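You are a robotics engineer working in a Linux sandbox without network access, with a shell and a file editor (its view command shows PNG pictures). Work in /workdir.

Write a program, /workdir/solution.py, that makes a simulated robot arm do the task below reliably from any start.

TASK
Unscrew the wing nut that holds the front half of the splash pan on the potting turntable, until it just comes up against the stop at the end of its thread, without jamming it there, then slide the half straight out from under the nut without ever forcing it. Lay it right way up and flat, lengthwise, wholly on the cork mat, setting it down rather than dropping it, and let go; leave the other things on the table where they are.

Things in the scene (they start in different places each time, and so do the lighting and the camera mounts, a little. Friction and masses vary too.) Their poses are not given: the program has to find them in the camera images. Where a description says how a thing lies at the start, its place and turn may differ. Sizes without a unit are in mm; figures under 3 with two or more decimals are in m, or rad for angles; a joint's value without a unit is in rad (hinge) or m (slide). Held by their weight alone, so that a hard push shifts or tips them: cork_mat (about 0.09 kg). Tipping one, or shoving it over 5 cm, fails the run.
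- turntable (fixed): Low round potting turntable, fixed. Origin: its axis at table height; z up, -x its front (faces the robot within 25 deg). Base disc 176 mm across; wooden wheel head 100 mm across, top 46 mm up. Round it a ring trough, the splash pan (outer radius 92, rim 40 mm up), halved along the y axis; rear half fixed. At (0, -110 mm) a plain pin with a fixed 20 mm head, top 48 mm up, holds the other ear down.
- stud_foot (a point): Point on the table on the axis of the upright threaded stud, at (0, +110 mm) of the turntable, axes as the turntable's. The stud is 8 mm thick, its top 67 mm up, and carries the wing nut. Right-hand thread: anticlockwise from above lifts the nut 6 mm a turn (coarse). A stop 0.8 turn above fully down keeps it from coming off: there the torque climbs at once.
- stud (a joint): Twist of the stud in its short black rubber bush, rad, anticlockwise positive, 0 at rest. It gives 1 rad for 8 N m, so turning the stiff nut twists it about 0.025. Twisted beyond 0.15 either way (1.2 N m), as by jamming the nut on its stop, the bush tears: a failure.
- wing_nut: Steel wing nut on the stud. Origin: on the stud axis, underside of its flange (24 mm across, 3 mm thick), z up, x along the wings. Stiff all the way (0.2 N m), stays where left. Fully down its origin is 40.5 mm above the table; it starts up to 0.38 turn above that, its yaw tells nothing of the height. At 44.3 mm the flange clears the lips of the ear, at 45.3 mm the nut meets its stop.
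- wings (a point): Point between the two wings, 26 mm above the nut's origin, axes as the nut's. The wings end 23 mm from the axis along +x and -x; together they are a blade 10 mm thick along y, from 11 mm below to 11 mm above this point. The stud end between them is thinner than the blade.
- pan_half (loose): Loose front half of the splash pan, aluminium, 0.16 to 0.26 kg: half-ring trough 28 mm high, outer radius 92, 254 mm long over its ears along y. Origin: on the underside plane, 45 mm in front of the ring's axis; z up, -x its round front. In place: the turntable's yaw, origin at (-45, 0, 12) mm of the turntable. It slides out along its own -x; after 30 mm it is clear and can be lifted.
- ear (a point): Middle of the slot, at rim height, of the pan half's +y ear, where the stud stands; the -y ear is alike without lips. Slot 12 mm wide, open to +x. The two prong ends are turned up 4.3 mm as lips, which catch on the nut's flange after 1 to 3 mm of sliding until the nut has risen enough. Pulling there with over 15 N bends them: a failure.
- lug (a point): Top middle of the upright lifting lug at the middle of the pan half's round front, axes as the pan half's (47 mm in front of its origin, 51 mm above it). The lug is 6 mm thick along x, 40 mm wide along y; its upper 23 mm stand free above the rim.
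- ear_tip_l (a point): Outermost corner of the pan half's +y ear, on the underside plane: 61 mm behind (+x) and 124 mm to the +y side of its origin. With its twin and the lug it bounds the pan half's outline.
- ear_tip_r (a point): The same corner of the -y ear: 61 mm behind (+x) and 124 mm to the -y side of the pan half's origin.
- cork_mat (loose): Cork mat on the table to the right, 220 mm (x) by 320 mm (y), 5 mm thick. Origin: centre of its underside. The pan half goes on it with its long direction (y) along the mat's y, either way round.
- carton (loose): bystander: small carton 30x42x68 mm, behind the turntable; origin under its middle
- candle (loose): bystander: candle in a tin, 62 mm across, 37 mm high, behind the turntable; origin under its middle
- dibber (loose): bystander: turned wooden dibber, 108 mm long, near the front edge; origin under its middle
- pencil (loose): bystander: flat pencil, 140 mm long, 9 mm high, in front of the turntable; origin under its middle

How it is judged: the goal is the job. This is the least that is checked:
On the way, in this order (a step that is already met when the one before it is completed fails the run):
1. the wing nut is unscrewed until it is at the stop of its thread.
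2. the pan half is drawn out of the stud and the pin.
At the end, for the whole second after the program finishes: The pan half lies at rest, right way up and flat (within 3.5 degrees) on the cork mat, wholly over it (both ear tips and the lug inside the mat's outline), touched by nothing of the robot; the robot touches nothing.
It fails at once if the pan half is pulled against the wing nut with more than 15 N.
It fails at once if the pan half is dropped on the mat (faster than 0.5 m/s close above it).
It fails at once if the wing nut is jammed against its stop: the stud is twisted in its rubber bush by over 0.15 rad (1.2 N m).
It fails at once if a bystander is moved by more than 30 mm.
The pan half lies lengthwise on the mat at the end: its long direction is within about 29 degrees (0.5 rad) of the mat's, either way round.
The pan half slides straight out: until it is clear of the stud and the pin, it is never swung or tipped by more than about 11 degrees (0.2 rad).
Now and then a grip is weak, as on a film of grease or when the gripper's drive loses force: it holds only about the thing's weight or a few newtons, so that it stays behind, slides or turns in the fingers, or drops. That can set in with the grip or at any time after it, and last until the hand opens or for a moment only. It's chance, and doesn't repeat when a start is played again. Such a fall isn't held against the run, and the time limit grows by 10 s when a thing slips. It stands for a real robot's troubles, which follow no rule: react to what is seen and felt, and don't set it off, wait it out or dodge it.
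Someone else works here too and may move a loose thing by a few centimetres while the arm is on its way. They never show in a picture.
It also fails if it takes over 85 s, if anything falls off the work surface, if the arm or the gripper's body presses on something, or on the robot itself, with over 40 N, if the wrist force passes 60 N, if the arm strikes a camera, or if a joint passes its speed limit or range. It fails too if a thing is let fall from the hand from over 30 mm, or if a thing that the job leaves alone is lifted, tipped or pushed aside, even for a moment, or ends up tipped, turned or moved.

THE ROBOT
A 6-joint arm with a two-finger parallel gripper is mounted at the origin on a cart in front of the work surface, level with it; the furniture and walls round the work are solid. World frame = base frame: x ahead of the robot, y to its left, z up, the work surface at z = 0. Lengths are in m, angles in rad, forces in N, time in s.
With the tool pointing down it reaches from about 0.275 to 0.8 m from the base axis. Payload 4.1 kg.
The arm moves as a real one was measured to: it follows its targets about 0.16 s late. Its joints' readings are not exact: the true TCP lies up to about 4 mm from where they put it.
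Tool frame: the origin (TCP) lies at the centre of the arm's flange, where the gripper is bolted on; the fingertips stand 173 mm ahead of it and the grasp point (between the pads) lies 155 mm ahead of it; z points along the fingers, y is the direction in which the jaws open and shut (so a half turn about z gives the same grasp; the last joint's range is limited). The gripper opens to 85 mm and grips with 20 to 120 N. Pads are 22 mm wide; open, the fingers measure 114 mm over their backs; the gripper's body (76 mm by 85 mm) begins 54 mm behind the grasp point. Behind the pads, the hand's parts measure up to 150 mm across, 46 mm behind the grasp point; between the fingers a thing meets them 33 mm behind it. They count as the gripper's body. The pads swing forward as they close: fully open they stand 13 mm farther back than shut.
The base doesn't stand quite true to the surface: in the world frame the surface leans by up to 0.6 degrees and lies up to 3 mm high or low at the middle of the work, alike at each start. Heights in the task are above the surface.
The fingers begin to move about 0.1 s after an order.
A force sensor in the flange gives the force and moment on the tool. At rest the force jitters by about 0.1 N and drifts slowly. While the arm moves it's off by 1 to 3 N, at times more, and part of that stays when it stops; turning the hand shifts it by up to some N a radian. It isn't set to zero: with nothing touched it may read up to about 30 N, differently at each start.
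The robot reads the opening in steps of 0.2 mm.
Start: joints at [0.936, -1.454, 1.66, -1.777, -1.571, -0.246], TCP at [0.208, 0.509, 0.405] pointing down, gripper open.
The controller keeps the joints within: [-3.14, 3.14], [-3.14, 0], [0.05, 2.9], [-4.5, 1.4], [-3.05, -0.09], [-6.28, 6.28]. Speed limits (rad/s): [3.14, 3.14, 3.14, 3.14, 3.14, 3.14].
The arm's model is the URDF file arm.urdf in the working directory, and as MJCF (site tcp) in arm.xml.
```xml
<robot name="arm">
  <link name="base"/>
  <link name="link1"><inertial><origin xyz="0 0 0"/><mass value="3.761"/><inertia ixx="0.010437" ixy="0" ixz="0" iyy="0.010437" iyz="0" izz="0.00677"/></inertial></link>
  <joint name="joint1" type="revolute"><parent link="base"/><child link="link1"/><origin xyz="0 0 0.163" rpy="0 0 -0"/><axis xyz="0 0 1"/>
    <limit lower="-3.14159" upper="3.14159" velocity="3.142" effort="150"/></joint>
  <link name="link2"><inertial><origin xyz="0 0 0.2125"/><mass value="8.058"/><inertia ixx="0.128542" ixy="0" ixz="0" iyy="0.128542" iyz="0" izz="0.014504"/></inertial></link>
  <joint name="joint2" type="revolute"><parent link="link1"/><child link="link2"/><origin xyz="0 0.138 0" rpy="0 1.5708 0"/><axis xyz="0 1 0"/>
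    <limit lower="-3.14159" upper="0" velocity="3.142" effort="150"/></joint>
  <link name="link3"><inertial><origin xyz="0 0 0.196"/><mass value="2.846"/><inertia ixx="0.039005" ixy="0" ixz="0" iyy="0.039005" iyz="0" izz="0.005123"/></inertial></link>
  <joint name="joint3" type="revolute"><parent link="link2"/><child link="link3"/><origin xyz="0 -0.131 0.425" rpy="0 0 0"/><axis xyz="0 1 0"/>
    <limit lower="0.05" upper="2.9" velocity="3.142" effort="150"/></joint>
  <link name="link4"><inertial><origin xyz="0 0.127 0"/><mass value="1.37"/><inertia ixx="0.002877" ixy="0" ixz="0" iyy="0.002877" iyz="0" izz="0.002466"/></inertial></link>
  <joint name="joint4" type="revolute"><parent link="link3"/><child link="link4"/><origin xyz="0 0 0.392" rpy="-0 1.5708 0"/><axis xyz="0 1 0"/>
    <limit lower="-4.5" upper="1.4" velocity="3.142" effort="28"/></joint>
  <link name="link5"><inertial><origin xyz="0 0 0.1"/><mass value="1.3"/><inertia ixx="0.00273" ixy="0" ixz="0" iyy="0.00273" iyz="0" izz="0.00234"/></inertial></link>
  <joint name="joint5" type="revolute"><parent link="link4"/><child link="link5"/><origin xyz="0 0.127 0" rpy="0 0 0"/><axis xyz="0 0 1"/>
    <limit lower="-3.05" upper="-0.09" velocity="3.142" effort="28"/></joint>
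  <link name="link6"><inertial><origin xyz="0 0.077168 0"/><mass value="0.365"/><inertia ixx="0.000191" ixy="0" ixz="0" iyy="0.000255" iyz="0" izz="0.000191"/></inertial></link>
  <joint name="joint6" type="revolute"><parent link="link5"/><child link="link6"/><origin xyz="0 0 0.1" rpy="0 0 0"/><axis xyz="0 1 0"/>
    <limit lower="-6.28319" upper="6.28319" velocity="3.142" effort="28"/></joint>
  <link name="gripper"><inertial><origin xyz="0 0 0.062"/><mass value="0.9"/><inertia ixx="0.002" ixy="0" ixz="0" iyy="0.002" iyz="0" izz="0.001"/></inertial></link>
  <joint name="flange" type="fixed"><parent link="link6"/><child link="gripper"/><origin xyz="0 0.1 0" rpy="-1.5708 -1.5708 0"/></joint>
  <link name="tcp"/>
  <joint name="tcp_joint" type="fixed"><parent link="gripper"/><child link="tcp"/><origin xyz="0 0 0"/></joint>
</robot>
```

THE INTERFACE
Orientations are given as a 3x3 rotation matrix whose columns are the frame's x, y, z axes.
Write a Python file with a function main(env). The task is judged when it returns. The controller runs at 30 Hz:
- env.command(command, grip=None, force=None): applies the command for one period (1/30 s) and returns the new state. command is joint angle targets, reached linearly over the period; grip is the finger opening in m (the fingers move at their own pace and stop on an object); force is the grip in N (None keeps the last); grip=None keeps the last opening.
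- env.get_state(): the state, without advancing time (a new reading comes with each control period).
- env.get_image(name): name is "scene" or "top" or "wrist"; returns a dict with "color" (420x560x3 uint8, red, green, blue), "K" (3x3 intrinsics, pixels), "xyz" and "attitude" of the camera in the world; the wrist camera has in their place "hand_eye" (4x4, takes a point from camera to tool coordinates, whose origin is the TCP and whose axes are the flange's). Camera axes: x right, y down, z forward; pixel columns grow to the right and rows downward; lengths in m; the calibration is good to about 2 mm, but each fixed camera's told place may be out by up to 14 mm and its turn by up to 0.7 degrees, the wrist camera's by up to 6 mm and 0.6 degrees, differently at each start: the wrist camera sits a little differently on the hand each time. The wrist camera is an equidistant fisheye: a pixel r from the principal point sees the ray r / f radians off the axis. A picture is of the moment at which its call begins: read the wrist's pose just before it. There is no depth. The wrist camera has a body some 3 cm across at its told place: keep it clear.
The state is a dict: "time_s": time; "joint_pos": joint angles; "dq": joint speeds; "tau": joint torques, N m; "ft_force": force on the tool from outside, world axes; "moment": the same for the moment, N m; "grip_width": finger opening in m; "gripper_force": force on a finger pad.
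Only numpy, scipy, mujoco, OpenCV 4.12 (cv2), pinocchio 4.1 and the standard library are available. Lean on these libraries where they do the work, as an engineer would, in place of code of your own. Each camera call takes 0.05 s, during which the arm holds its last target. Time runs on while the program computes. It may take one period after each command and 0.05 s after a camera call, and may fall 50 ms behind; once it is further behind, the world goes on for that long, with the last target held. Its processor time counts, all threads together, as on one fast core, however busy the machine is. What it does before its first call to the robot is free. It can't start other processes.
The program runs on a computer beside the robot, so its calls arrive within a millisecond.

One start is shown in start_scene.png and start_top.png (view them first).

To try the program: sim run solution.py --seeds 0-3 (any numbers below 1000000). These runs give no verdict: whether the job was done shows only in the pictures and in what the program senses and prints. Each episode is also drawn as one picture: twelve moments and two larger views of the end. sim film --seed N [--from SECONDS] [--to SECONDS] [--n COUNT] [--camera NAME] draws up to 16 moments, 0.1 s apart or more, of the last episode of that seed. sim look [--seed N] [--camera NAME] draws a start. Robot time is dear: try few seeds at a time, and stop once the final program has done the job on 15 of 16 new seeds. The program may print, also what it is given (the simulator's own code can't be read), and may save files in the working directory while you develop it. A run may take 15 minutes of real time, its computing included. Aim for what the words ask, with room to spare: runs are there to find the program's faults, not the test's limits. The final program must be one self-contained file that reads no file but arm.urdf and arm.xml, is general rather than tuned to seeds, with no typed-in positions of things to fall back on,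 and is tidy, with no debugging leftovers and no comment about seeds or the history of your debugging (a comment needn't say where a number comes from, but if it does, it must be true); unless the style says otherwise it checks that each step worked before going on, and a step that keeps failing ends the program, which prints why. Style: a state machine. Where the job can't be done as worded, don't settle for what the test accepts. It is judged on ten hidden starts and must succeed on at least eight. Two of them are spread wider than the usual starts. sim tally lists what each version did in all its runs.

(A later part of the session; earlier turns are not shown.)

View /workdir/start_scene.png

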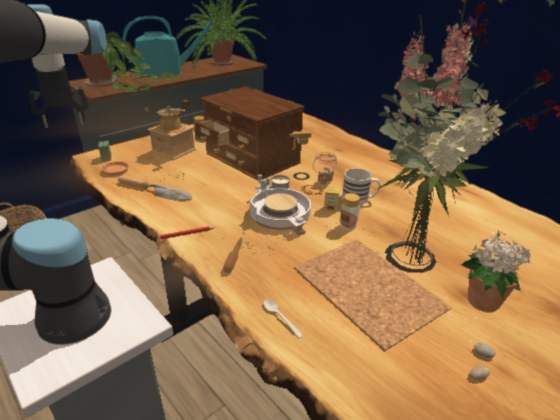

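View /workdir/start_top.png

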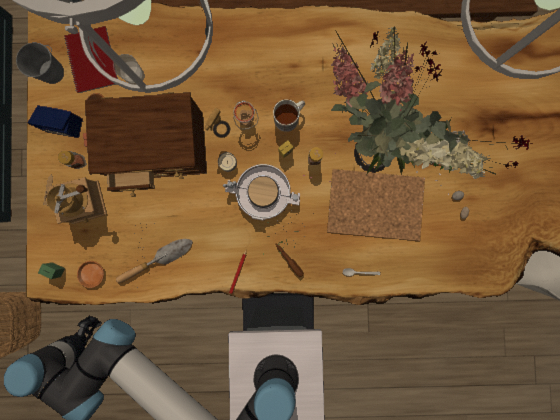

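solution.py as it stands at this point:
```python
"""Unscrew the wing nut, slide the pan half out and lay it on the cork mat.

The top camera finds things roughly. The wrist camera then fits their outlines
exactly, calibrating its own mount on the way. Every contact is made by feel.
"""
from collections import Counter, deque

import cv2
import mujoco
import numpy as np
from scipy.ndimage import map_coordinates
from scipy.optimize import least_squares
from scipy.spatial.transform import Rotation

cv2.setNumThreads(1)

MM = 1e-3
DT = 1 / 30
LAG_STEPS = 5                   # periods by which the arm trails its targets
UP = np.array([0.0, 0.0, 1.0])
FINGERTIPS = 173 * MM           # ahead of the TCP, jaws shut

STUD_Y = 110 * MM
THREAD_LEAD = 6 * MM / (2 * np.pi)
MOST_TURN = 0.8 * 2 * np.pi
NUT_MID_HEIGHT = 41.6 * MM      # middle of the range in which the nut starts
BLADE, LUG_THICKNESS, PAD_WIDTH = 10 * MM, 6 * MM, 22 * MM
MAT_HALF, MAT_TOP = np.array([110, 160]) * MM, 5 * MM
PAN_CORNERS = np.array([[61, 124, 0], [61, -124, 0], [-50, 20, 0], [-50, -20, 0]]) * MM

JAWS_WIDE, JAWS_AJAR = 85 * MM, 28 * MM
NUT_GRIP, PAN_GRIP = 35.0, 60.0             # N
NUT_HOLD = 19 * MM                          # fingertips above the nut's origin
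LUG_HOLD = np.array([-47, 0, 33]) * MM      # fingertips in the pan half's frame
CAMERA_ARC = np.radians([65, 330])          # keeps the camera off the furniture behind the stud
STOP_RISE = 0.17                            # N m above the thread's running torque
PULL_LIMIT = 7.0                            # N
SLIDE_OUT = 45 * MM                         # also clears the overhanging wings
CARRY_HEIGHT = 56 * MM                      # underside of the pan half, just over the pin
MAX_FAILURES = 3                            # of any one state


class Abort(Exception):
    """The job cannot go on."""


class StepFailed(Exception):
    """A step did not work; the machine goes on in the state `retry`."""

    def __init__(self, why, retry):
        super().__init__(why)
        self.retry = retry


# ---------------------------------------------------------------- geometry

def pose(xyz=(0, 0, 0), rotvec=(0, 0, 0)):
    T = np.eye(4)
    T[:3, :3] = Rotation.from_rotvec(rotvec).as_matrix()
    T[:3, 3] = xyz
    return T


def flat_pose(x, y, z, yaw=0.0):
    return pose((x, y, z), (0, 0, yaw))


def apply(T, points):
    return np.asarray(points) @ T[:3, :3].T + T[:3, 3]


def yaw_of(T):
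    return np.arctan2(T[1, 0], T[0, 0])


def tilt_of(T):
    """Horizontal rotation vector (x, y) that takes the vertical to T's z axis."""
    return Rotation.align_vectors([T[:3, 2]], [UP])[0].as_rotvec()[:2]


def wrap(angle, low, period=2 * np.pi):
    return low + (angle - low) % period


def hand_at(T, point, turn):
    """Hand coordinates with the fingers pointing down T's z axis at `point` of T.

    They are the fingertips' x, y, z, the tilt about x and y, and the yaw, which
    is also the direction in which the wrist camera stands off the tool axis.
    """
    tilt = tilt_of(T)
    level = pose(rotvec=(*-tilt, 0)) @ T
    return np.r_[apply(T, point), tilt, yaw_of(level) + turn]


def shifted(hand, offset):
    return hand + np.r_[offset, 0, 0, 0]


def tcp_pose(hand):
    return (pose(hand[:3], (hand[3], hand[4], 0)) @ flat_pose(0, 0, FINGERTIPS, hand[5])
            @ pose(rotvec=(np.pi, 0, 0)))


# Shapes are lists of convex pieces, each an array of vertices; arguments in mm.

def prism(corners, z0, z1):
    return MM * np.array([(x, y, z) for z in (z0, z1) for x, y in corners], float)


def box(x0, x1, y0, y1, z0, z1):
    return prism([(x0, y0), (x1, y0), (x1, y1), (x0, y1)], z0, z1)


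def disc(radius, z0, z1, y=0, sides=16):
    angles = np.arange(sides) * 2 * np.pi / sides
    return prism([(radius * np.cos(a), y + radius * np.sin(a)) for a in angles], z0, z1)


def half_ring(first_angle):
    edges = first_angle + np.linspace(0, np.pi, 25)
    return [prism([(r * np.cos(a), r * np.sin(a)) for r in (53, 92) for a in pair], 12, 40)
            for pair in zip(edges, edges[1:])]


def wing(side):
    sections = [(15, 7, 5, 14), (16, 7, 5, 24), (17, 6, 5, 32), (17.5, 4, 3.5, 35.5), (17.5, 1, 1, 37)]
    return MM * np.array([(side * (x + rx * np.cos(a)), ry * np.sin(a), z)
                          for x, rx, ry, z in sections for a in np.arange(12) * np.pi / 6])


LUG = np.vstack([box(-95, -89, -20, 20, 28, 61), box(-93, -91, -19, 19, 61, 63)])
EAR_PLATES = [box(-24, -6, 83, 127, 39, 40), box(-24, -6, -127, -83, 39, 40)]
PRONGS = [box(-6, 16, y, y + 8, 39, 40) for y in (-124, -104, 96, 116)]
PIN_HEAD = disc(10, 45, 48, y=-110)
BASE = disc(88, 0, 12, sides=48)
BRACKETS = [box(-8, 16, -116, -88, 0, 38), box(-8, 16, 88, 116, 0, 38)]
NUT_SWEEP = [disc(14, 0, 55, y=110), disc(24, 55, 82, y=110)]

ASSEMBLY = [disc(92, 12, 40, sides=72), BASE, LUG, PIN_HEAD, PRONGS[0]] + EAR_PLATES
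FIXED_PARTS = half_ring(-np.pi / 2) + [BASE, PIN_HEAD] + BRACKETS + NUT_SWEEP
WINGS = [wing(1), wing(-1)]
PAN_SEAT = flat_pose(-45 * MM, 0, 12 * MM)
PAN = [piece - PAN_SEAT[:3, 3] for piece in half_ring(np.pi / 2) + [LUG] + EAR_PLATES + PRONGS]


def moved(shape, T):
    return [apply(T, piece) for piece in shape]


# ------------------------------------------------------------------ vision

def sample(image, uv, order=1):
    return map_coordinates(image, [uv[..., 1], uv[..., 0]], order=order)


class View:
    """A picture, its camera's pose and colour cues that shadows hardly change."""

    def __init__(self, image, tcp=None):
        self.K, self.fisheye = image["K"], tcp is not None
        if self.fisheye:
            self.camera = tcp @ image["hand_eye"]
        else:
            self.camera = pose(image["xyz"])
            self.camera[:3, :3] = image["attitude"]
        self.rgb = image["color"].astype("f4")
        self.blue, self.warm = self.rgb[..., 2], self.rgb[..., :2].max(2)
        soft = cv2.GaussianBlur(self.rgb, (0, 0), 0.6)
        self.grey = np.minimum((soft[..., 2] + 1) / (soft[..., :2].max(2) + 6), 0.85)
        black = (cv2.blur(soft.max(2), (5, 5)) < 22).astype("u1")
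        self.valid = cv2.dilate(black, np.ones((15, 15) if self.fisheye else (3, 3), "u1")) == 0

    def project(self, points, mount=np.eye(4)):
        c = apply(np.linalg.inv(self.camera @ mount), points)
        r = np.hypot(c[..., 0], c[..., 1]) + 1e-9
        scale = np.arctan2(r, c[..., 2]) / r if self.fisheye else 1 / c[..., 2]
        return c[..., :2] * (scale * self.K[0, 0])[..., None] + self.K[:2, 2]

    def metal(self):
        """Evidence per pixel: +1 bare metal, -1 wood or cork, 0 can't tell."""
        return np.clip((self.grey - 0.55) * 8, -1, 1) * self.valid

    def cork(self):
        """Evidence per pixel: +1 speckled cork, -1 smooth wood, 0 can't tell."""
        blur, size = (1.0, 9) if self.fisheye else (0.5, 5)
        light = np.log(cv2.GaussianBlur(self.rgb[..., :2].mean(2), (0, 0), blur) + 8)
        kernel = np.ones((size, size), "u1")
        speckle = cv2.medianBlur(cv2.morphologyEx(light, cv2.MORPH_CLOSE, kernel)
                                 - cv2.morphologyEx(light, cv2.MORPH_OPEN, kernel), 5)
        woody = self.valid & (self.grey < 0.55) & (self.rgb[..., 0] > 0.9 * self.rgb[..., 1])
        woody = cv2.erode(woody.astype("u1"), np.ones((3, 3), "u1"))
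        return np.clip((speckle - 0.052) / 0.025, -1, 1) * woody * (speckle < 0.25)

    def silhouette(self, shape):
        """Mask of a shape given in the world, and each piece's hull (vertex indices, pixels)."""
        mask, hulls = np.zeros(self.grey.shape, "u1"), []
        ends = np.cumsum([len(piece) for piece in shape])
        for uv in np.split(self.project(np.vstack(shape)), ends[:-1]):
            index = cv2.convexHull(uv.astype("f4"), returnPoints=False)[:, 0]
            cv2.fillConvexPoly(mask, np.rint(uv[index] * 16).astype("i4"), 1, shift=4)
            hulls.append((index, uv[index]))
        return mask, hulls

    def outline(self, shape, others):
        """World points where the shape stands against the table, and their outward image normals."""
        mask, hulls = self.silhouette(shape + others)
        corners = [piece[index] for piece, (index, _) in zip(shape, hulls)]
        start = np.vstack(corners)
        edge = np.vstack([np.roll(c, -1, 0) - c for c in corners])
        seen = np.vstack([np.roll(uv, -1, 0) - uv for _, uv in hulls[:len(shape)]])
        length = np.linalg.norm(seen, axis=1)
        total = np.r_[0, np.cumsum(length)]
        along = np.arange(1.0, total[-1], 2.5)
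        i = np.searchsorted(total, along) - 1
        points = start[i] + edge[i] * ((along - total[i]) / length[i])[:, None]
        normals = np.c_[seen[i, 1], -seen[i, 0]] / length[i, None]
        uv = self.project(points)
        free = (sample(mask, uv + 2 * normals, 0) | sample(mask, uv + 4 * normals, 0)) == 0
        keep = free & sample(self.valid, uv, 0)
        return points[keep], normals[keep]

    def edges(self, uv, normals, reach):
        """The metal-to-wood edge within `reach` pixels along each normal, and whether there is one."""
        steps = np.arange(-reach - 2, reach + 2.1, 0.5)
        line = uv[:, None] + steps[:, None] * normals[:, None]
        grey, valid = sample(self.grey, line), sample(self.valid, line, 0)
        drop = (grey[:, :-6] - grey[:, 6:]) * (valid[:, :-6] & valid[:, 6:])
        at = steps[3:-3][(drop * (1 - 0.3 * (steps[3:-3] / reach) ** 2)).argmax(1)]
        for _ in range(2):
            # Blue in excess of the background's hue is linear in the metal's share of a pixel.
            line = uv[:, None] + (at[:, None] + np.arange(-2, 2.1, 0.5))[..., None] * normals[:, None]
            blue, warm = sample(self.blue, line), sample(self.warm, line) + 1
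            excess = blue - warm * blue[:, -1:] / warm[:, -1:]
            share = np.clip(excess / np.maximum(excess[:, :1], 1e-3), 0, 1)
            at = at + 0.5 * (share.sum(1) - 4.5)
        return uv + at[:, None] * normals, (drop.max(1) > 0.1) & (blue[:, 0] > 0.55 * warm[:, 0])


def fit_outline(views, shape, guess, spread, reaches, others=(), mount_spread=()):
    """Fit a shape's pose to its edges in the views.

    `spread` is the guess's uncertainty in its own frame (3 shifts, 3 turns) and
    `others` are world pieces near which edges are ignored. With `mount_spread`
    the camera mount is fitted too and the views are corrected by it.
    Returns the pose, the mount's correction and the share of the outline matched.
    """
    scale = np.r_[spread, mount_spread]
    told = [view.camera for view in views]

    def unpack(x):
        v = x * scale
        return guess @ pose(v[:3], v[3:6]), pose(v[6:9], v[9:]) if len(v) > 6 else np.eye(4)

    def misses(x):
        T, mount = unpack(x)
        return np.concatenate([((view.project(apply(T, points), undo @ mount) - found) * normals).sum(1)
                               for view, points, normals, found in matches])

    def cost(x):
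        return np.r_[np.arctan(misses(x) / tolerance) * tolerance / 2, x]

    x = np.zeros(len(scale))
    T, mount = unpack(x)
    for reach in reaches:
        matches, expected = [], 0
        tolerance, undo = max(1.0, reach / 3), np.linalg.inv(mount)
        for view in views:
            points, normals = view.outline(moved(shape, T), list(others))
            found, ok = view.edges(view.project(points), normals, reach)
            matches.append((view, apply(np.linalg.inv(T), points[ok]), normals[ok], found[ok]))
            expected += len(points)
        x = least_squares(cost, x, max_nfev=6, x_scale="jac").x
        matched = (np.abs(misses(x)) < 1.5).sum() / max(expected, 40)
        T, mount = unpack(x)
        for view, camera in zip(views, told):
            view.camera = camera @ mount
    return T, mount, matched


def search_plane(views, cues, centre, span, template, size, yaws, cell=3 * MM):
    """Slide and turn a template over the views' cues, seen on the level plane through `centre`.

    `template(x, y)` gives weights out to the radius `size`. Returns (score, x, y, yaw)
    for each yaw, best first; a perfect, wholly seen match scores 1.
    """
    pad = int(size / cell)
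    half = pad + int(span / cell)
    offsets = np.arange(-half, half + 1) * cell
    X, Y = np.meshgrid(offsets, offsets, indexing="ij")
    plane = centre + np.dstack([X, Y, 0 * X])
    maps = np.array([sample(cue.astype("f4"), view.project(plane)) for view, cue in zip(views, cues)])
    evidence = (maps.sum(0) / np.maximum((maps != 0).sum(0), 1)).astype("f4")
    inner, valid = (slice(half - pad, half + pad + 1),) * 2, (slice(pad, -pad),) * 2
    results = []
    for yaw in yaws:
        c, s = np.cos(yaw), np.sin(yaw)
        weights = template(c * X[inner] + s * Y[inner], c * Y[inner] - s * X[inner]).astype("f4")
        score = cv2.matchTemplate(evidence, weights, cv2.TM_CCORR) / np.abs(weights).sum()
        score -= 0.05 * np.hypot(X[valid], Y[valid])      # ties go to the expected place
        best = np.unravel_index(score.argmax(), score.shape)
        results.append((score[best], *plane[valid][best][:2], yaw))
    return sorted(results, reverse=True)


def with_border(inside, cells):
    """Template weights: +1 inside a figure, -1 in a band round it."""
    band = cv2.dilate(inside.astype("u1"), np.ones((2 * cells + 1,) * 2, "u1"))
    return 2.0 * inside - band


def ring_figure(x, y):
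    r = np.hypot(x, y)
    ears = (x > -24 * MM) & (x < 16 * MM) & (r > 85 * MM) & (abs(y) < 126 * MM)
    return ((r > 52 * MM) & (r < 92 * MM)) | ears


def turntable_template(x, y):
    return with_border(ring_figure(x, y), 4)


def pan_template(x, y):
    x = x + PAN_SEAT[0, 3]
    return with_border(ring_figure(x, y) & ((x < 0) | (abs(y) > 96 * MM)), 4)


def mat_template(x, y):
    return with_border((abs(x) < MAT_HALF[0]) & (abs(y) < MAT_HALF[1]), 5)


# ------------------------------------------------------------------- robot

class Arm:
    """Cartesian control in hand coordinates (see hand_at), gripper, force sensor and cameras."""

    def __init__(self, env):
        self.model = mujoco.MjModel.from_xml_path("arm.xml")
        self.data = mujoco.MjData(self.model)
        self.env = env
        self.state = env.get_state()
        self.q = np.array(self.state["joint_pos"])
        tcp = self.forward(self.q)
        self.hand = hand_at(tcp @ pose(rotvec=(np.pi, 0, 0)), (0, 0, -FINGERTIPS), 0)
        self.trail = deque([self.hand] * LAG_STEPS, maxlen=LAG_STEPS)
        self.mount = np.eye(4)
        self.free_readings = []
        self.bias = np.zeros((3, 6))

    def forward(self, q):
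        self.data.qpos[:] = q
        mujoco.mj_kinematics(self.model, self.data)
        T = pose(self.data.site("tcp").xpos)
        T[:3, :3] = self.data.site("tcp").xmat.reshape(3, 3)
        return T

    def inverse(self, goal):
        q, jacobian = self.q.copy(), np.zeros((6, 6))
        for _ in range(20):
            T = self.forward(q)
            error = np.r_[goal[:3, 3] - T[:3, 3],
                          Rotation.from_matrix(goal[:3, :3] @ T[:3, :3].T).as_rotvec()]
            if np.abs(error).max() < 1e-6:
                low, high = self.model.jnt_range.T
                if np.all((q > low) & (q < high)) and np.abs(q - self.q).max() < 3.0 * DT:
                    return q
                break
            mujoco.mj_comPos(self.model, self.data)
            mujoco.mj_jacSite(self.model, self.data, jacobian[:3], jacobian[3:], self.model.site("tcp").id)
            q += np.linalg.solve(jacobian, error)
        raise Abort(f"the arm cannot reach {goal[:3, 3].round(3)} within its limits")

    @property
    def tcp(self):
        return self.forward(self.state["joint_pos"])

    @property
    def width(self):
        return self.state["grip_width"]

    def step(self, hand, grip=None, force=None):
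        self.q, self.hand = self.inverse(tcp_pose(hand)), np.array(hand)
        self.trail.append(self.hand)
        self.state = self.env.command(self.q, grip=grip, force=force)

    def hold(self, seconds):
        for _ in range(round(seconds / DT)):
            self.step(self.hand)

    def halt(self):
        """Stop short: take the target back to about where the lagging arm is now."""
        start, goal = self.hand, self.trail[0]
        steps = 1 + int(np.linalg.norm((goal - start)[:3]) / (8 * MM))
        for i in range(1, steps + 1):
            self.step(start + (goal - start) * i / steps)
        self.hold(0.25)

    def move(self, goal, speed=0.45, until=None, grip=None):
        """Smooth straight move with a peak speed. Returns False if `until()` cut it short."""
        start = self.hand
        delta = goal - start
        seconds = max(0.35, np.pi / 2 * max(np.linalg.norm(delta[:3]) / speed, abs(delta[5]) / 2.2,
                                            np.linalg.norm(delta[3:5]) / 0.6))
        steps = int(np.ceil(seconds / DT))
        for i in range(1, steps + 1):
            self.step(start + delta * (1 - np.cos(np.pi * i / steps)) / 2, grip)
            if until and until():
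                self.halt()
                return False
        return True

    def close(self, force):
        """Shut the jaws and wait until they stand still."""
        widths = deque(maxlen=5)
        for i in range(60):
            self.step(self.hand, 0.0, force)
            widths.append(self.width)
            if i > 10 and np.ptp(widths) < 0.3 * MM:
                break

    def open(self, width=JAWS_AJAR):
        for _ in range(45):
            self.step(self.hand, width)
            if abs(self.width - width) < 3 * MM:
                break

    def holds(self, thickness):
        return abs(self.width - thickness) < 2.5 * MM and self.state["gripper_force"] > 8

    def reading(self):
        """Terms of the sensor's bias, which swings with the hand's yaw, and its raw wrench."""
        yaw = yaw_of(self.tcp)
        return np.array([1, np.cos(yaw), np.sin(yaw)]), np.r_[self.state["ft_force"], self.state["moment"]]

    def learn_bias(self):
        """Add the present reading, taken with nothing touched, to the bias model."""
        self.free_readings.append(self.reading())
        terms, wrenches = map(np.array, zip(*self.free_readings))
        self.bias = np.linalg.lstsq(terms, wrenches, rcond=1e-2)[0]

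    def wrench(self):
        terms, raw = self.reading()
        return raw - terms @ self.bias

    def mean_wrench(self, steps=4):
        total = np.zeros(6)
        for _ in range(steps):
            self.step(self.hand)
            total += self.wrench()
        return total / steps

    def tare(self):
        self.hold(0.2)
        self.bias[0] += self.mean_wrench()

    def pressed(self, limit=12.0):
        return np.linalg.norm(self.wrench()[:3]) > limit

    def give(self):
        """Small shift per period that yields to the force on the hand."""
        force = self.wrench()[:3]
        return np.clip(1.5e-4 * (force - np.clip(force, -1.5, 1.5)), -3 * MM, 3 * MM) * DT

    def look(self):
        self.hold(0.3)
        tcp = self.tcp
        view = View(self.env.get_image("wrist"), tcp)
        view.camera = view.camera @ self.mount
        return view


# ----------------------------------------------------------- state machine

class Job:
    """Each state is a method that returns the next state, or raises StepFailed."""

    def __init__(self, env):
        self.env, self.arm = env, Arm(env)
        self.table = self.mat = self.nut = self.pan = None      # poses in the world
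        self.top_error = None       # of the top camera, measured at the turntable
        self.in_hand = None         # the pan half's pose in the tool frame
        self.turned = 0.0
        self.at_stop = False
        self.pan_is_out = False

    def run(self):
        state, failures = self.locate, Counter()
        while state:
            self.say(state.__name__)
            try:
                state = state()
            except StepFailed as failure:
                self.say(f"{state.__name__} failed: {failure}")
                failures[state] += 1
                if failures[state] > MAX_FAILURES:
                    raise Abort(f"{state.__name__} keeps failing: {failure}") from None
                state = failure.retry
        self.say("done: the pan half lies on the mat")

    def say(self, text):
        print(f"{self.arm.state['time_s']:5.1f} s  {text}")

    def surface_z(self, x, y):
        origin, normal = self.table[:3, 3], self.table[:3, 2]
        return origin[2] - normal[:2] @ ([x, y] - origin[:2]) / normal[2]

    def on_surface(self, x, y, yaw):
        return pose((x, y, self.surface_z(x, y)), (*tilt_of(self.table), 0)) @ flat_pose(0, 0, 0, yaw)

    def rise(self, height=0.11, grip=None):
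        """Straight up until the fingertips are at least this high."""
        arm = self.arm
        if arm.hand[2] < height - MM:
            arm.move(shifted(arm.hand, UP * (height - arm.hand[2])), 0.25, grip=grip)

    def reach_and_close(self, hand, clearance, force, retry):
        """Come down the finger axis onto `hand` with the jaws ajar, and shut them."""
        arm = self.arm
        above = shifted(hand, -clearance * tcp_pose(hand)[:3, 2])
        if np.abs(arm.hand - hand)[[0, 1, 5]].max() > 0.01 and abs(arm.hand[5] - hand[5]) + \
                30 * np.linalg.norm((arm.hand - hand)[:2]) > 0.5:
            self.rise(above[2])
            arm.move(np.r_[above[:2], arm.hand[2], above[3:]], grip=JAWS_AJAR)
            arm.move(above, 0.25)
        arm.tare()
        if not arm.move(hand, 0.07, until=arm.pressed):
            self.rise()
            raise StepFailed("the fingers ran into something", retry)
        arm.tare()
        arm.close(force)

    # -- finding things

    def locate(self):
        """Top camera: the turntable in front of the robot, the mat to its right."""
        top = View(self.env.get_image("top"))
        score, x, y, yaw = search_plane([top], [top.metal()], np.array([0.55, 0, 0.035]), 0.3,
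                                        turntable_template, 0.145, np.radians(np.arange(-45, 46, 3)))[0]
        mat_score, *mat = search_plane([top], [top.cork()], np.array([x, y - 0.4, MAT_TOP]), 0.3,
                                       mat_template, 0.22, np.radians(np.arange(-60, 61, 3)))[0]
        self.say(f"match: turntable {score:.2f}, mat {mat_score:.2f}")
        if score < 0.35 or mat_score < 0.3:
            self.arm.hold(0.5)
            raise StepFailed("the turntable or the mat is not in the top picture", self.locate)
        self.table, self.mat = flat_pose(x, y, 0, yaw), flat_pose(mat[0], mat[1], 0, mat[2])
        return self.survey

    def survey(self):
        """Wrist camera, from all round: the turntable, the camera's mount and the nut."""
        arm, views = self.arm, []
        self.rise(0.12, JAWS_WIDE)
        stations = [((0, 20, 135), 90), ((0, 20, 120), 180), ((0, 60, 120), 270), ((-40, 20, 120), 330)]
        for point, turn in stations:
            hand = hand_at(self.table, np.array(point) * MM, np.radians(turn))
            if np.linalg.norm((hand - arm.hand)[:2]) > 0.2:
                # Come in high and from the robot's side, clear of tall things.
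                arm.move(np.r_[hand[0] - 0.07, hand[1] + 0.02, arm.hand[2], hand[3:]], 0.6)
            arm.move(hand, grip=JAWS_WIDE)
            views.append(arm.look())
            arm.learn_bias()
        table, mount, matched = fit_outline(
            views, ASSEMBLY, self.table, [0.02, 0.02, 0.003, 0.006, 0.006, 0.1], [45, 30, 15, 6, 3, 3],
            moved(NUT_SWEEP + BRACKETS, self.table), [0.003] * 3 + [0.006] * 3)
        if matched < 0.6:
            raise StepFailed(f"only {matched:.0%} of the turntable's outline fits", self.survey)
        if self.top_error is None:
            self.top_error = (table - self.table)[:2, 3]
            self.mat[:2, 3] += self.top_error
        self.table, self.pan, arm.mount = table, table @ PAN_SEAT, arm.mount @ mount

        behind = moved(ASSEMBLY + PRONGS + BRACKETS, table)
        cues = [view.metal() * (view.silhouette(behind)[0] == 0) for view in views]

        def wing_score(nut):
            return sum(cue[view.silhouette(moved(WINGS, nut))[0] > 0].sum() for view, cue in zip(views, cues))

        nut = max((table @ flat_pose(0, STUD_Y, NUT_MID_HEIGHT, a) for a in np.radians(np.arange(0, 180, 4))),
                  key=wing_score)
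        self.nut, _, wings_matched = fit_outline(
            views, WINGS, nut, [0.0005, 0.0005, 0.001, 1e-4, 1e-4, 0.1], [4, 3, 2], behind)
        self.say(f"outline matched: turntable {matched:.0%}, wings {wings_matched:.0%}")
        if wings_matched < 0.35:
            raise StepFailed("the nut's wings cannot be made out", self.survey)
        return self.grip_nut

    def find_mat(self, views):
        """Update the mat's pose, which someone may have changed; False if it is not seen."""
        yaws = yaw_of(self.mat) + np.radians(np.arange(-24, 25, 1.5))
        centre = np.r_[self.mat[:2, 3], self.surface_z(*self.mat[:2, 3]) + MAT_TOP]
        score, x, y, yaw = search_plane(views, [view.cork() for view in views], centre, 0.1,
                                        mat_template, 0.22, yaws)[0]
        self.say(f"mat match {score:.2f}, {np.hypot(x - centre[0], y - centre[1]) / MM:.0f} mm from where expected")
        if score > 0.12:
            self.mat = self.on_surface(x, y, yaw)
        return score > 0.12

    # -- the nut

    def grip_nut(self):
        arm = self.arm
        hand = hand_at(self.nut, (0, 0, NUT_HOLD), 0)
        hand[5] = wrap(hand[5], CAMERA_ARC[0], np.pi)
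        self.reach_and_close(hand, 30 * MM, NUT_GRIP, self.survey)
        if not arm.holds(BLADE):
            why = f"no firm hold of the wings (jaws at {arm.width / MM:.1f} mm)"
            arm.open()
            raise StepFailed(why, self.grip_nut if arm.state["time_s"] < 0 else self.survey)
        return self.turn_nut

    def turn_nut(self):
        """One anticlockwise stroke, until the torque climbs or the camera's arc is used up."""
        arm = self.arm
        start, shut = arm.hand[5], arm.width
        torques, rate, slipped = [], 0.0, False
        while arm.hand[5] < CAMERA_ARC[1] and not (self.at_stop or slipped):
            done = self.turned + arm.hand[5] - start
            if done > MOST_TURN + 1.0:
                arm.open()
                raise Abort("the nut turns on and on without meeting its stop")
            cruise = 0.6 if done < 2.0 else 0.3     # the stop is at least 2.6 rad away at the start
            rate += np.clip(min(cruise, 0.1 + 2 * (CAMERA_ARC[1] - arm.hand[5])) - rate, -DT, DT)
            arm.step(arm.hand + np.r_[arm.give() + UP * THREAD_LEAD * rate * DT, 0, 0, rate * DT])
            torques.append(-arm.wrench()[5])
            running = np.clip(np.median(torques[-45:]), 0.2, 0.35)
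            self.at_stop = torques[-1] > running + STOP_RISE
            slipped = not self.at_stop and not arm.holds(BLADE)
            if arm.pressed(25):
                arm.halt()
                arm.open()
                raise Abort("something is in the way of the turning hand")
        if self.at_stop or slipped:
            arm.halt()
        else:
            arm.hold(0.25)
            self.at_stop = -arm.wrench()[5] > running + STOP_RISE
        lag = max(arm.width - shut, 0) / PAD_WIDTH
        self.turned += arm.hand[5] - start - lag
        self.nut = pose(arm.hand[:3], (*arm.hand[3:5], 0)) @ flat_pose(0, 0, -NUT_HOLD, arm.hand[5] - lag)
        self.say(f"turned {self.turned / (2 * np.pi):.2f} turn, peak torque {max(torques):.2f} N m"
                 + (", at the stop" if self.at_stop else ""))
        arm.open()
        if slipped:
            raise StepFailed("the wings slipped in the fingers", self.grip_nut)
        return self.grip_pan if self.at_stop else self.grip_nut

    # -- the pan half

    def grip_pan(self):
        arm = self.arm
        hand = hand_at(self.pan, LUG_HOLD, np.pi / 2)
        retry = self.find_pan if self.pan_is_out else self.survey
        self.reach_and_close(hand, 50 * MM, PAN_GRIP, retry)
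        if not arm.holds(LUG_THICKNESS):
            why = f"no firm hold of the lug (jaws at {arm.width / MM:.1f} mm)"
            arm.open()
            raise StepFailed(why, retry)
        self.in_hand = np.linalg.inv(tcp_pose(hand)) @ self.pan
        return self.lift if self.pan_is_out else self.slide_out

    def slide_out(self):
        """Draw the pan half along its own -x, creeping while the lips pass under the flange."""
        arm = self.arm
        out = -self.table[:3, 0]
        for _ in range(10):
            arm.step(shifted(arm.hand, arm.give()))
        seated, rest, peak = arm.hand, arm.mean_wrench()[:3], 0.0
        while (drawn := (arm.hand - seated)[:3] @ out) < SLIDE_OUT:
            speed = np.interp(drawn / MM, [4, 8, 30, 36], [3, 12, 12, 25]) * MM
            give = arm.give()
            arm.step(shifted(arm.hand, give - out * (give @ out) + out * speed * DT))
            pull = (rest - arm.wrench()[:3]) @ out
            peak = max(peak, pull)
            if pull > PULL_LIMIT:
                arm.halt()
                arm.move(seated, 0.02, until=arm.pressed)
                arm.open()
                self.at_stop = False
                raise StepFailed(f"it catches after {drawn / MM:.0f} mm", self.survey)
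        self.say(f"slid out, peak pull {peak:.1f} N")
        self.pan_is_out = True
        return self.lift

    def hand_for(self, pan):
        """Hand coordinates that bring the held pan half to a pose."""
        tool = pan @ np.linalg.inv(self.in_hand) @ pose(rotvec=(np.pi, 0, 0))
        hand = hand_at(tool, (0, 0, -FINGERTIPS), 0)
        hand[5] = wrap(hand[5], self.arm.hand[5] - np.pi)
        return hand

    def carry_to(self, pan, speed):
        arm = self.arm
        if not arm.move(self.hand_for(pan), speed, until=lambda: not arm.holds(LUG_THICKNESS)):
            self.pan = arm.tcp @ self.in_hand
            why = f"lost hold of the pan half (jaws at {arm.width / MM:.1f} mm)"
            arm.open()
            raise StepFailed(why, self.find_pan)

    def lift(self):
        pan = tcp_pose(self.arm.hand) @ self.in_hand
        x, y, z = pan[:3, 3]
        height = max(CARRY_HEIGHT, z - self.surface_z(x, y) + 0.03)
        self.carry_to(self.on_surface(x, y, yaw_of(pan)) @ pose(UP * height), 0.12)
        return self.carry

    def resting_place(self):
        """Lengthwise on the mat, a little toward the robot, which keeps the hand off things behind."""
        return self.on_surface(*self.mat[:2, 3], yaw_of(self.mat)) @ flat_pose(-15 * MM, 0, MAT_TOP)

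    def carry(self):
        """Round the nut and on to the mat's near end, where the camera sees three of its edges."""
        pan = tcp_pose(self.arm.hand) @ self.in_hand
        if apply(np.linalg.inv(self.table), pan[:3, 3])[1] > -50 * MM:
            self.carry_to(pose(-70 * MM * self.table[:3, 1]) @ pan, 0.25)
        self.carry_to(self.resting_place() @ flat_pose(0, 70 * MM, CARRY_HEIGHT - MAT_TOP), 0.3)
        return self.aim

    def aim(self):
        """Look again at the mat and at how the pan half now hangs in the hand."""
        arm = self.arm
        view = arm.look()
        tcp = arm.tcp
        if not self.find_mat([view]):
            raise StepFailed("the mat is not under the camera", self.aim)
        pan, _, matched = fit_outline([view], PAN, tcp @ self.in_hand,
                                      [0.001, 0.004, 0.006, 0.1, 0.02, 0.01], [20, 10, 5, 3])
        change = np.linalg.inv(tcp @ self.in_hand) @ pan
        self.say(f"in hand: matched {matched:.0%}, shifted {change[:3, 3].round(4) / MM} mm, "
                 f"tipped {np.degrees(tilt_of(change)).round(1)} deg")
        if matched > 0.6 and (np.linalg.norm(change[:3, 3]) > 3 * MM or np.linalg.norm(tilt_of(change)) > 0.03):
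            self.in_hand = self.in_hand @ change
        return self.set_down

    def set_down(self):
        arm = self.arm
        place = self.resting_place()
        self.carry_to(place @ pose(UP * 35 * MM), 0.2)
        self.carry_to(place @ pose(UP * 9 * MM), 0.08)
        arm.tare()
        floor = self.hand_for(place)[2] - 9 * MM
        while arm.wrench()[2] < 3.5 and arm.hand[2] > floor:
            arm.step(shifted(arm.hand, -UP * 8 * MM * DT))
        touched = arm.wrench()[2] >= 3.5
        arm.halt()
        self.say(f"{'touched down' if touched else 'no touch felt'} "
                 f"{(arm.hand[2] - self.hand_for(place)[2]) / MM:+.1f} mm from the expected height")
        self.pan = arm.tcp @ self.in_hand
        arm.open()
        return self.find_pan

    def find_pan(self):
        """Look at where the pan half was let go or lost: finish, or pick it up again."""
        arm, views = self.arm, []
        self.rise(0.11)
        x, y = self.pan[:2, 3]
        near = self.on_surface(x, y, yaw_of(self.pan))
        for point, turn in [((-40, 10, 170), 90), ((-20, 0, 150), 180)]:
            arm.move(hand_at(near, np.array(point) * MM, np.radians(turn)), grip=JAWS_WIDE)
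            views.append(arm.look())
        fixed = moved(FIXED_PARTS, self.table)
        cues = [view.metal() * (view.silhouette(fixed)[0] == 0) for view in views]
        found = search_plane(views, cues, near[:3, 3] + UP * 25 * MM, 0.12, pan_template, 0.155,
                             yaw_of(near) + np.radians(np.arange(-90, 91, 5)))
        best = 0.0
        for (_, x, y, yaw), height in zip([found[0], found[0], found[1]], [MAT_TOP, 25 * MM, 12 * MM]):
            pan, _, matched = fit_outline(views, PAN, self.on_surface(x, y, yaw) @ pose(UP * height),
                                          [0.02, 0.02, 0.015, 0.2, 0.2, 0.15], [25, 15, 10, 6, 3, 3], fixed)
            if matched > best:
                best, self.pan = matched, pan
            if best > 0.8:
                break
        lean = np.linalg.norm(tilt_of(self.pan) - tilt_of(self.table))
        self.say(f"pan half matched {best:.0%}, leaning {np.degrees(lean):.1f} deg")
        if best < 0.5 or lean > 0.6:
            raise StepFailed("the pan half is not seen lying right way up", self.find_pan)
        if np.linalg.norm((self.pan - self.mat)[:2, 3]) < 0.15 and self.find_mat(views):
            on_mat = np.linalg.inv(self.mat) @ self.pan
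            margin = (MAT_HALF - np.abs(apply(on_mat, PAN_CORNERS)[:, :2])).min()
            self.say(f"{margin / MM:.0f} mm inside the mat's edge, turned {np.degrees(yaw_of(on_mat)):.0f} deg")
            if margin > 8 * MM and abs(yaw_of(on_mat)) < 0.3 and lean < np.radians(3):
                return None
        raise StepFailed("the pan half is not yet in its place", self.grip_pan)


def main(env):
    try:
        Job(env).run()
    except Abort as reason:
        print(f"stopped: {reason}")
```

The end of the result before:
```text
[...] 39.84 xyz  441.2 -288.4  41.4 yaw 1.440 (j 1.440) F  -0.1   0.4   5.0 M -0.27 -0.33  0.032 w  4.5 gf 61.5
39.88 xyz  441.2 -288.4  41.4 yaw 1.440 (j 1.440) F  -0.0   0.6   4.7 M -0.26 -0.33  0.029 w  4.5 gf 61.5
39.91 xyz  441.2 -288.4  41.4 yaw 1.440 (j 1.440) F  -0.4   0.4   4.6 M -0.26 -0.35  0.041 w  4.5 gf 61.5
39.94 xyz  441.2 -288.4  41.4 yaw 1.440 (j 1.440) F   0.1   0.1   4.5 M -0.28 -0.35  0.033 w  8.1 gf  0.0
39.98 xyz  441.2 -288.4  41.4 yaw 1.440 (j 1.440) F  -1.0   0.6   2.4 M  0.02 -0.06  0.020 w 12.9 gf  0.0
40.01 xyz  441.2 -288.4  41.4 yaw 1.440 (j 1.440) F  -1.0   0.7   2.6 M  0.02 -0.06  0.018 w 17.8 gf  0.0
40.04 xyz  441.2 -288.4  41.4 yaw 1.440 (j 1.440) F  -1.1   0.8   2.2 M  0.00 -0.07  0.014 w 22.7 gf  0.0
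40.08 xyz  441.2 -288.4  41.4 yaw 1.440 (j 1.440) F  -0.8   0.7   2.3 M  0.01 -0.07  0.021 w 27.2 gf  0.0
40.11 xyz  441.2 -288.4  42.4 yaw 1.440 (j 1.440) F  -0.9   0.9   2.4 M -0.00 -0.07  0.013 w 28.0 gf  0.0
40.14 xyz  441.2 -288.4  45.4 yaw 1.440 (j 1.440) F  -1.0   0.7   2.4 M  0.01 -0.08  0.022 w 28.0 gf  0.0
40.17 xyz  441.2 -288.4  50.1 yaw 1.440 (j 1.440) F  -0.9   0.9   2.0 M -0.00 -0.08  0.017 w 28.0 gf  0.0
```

```bash
cd /workdir; cat > dev/t3.py <<'E'
import sys,pickle; sys.path.insert(0,'.')
from solution import *
L=pickle.load(open(sys.argv[1],'rb')); vs=[]
for n,t,tcp,im in L['im'][-3:]:
    v=View(im,tcp); v.camera=v.camera@L['mount']; vs.append(v)
T,_,m=fit_outline(vs[1:],PAN,L['pan'],[.02,.02,.015,.2,.2,.15],[6,3,3]); print(m,tilt_of(T),T[:3,3])
ims=[]
for v in vs[1:]:
    o=cv2.resize(v.rgb[...,::-1].astype('u1'),None,fx=3,fy=3,interpolation=cv2.INTER_CUBIC)
    P,n=v.outline(moved(PAN,T),[]); 
    for a in v.project(P): cv2.circle(o,tuple((a*3+1).astype(int)),1,(255,0,0),-1)
    c=(v.project(T[:3,3])*3).astype(int); ims.append(o[max(c[1]-500,0):,max(c[0]-480,0):][:900,:900])
cv2.imwrite('dev/m.png',np.hstack(ims))
E
python3 dev/t3.py dev/log_565_124.pkl
```

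View /workdir/dev/m.png

```text
0.612565445026178 [-0.00979805 -0.00248443] [ 0.48863767 -0.29469197  0.00870164]
```

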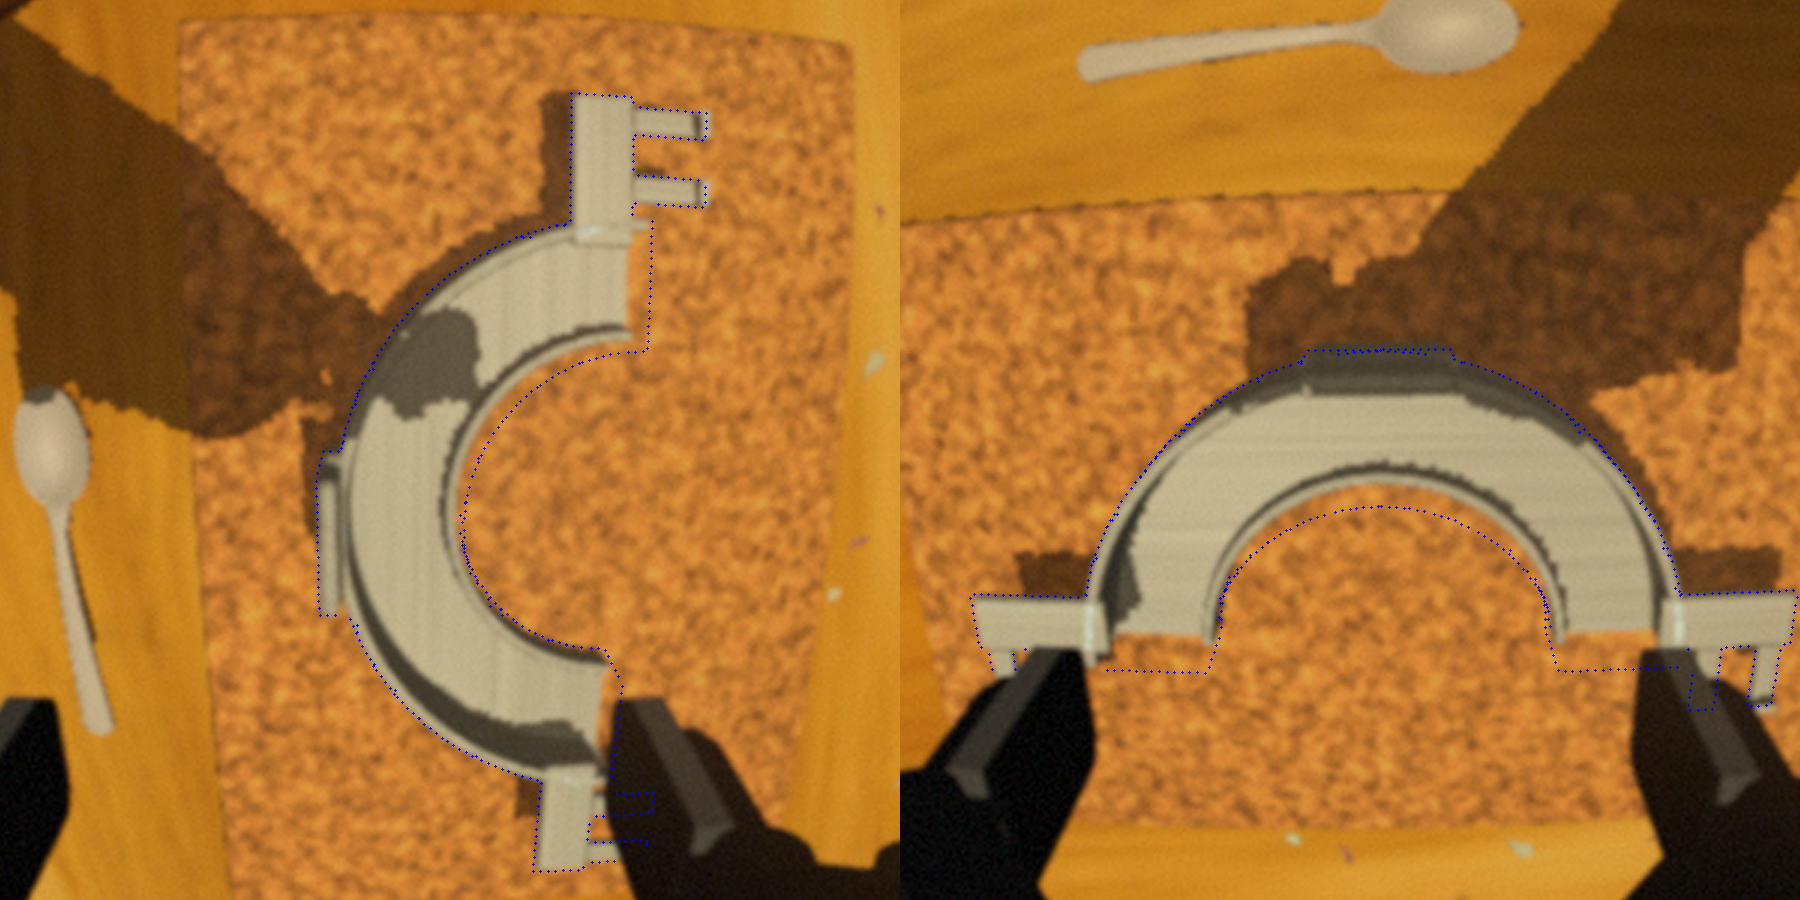

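```bash
cd /workdir; python3 - <<'E'
s=open('solution.py').read()
s=s.replace('''def half_ring(first_angle):
    edges = first_angle + np.linspace(0, np.pi, 25)
    return [prism([(r * np.cos(a), r * np.sin(a)) for r in (53, 92) for a in pair], 12, 40)
            for pair in zip(edges, edges[1:])]
''','''def half_ring(first_angle, low_wall=(55, 22)):
    """A trough: floor and low inner wall, and the tall outer wall."""
    edges = first_angle + np.linspace(0, np.pi, 21)
    ri, h = low_wall
    sections = [[(ri, 12), (ri, h), (ri + 3, h), (92, 14), (92, 12)], [(89, 12), (89, 40), (92, 40), (92, 12)]]
    return [MM * np.array([(r * np.cos(a), r * np.sin(a), z) for r, z in section for a in pair])
            for pair in zip(edges, edges[1:]) for section in sections]
''')
s=s.replace('''        black = (cv2.blur(soft.max(2), (5, 5)) < 22).astype("u1")
''','''        darkest = np.full((len(soft), 1), 22)
        if self.fisheye:
            darkest[HAND_ROWS] = 48
        black = (cv2.blur(soft.max(2), (5, 5)) < darkest).astype("u1")
''')
s=s.replace('''MAX_FAILURES = 3 ''','''HAND_ROWS = slice(255, None)                # of the wrist picture, where the dark fingers show
MAX_FAILURES = 3 ''')
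open('solution.py','w').write(s)
E
cat > dev/t4.py <<'E'
import sys,pickle; sys.path.insert(0,'.')
from solution import *
L=pickle.load(open(sys.argv[1],'rb')); vs=[]
for n,t,tcp,im in L['im'][-3:]:
    v=View(im,tcp); v.camera=v.camera@L['mount']; vs.append(v)
for ri in (53,54,55,56):
  for h in (18,22,26,30):
    P=[piece - PAN_SEAT[:3, 3] for piece in half_ring(np.pi / 2,(ri,h)) + [LUG] + EAR_PLATES + PRONGS]
    T,_,m=fit_outline(vs[1:],P,L['pan'],[.02,.02,.015,.2,.2,.15],[6,3,3])
    r=[]
    for v in vs[1:]:
        p,n=v.outline(moved(P,T),[]); uv=v.project(p); e,ok=v.edges(uv,n,3); r+=list(np.linalg.norm(e-uv,axis=1)[ok])
    print(ri,h,round(m,3),np.mean(np.minimum(r,1.5)).round(3),tilt_of(T).round(4),T[:3,3].round(4))
o=np.hstack([np.vstack([v.rgb[...,::-1]*(.5+.5*v.valid[...,None]),np.dstack([v.cork()*127+128]*3)]) for v in vs]); cv2.imwrite('dev/m.png',o.astype('u1'))
E
python3 dev/t4.py dev/log_565_124.pkl
```

View /workdir/dev/m.png

```text
53 18 0.861 0.565 [-0.0124  0.0079] [ 0.4884 -0.2947  0.0089]
53 22 0.845 0.686 [-0.0144  0.0064] [ 0.4884 -0.2946  0.0086]
53 26 0.717 0.746 [-0.0136  0.0038] [ 0.4885 -0.2947  0.0087]
53 30 0.7 0.738 [-0.0136 -0.0004] [ 0.4886 -0.2948  0.0088]
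54 18 0.895 0.561 [-0.0106  0.0008] [ 0.4887 -0.2949  0.0091]
54 22 0.875 0.508 [-0.0122  0.004 ] [ 0.4885 -0.2948  0.0089]
54 26 0.86 0.613 [-0.0154  0.0006] [ 0.4885 -0.2946  0.0085]
54 30 0.791 0.656 [-0.0162 -0.0014] [ 0.4886 -0.2947  0.0087]
55 18 0.83 0.631 [-0.0108 -0.0042] [ 0.4888 -0.2949  0.0089]
55 22 0.868 0.587 [-0.0091 -0.004 ] [ 0.4889 -0.2949  0.009 ]
55 26 0.869 0.51 [-0.0115 -0.0047] [ 0.4888 -0.2948  0.0086]
55 30 0.856 0.572 [-0.0138 -0.0062] [ 0.4887 -0.2947  0.0084]
56 18 0.762 0.691 [-0.0086 -0.0038] [ 0.4888 -0.2948  0.0085]
56 22 0.718 0.715 [-0.0077 -0.0051] [ 0.4889 -0.2948  0.0086]
56 26 0.832 0.664 [-0.0049 -0.0067] [ 0.489  -0.2949  0.0088]
56 30 0.831 0.588 [-0.0084 -0.008 ] [ 0.4889 -0.2948  0.0085]
```

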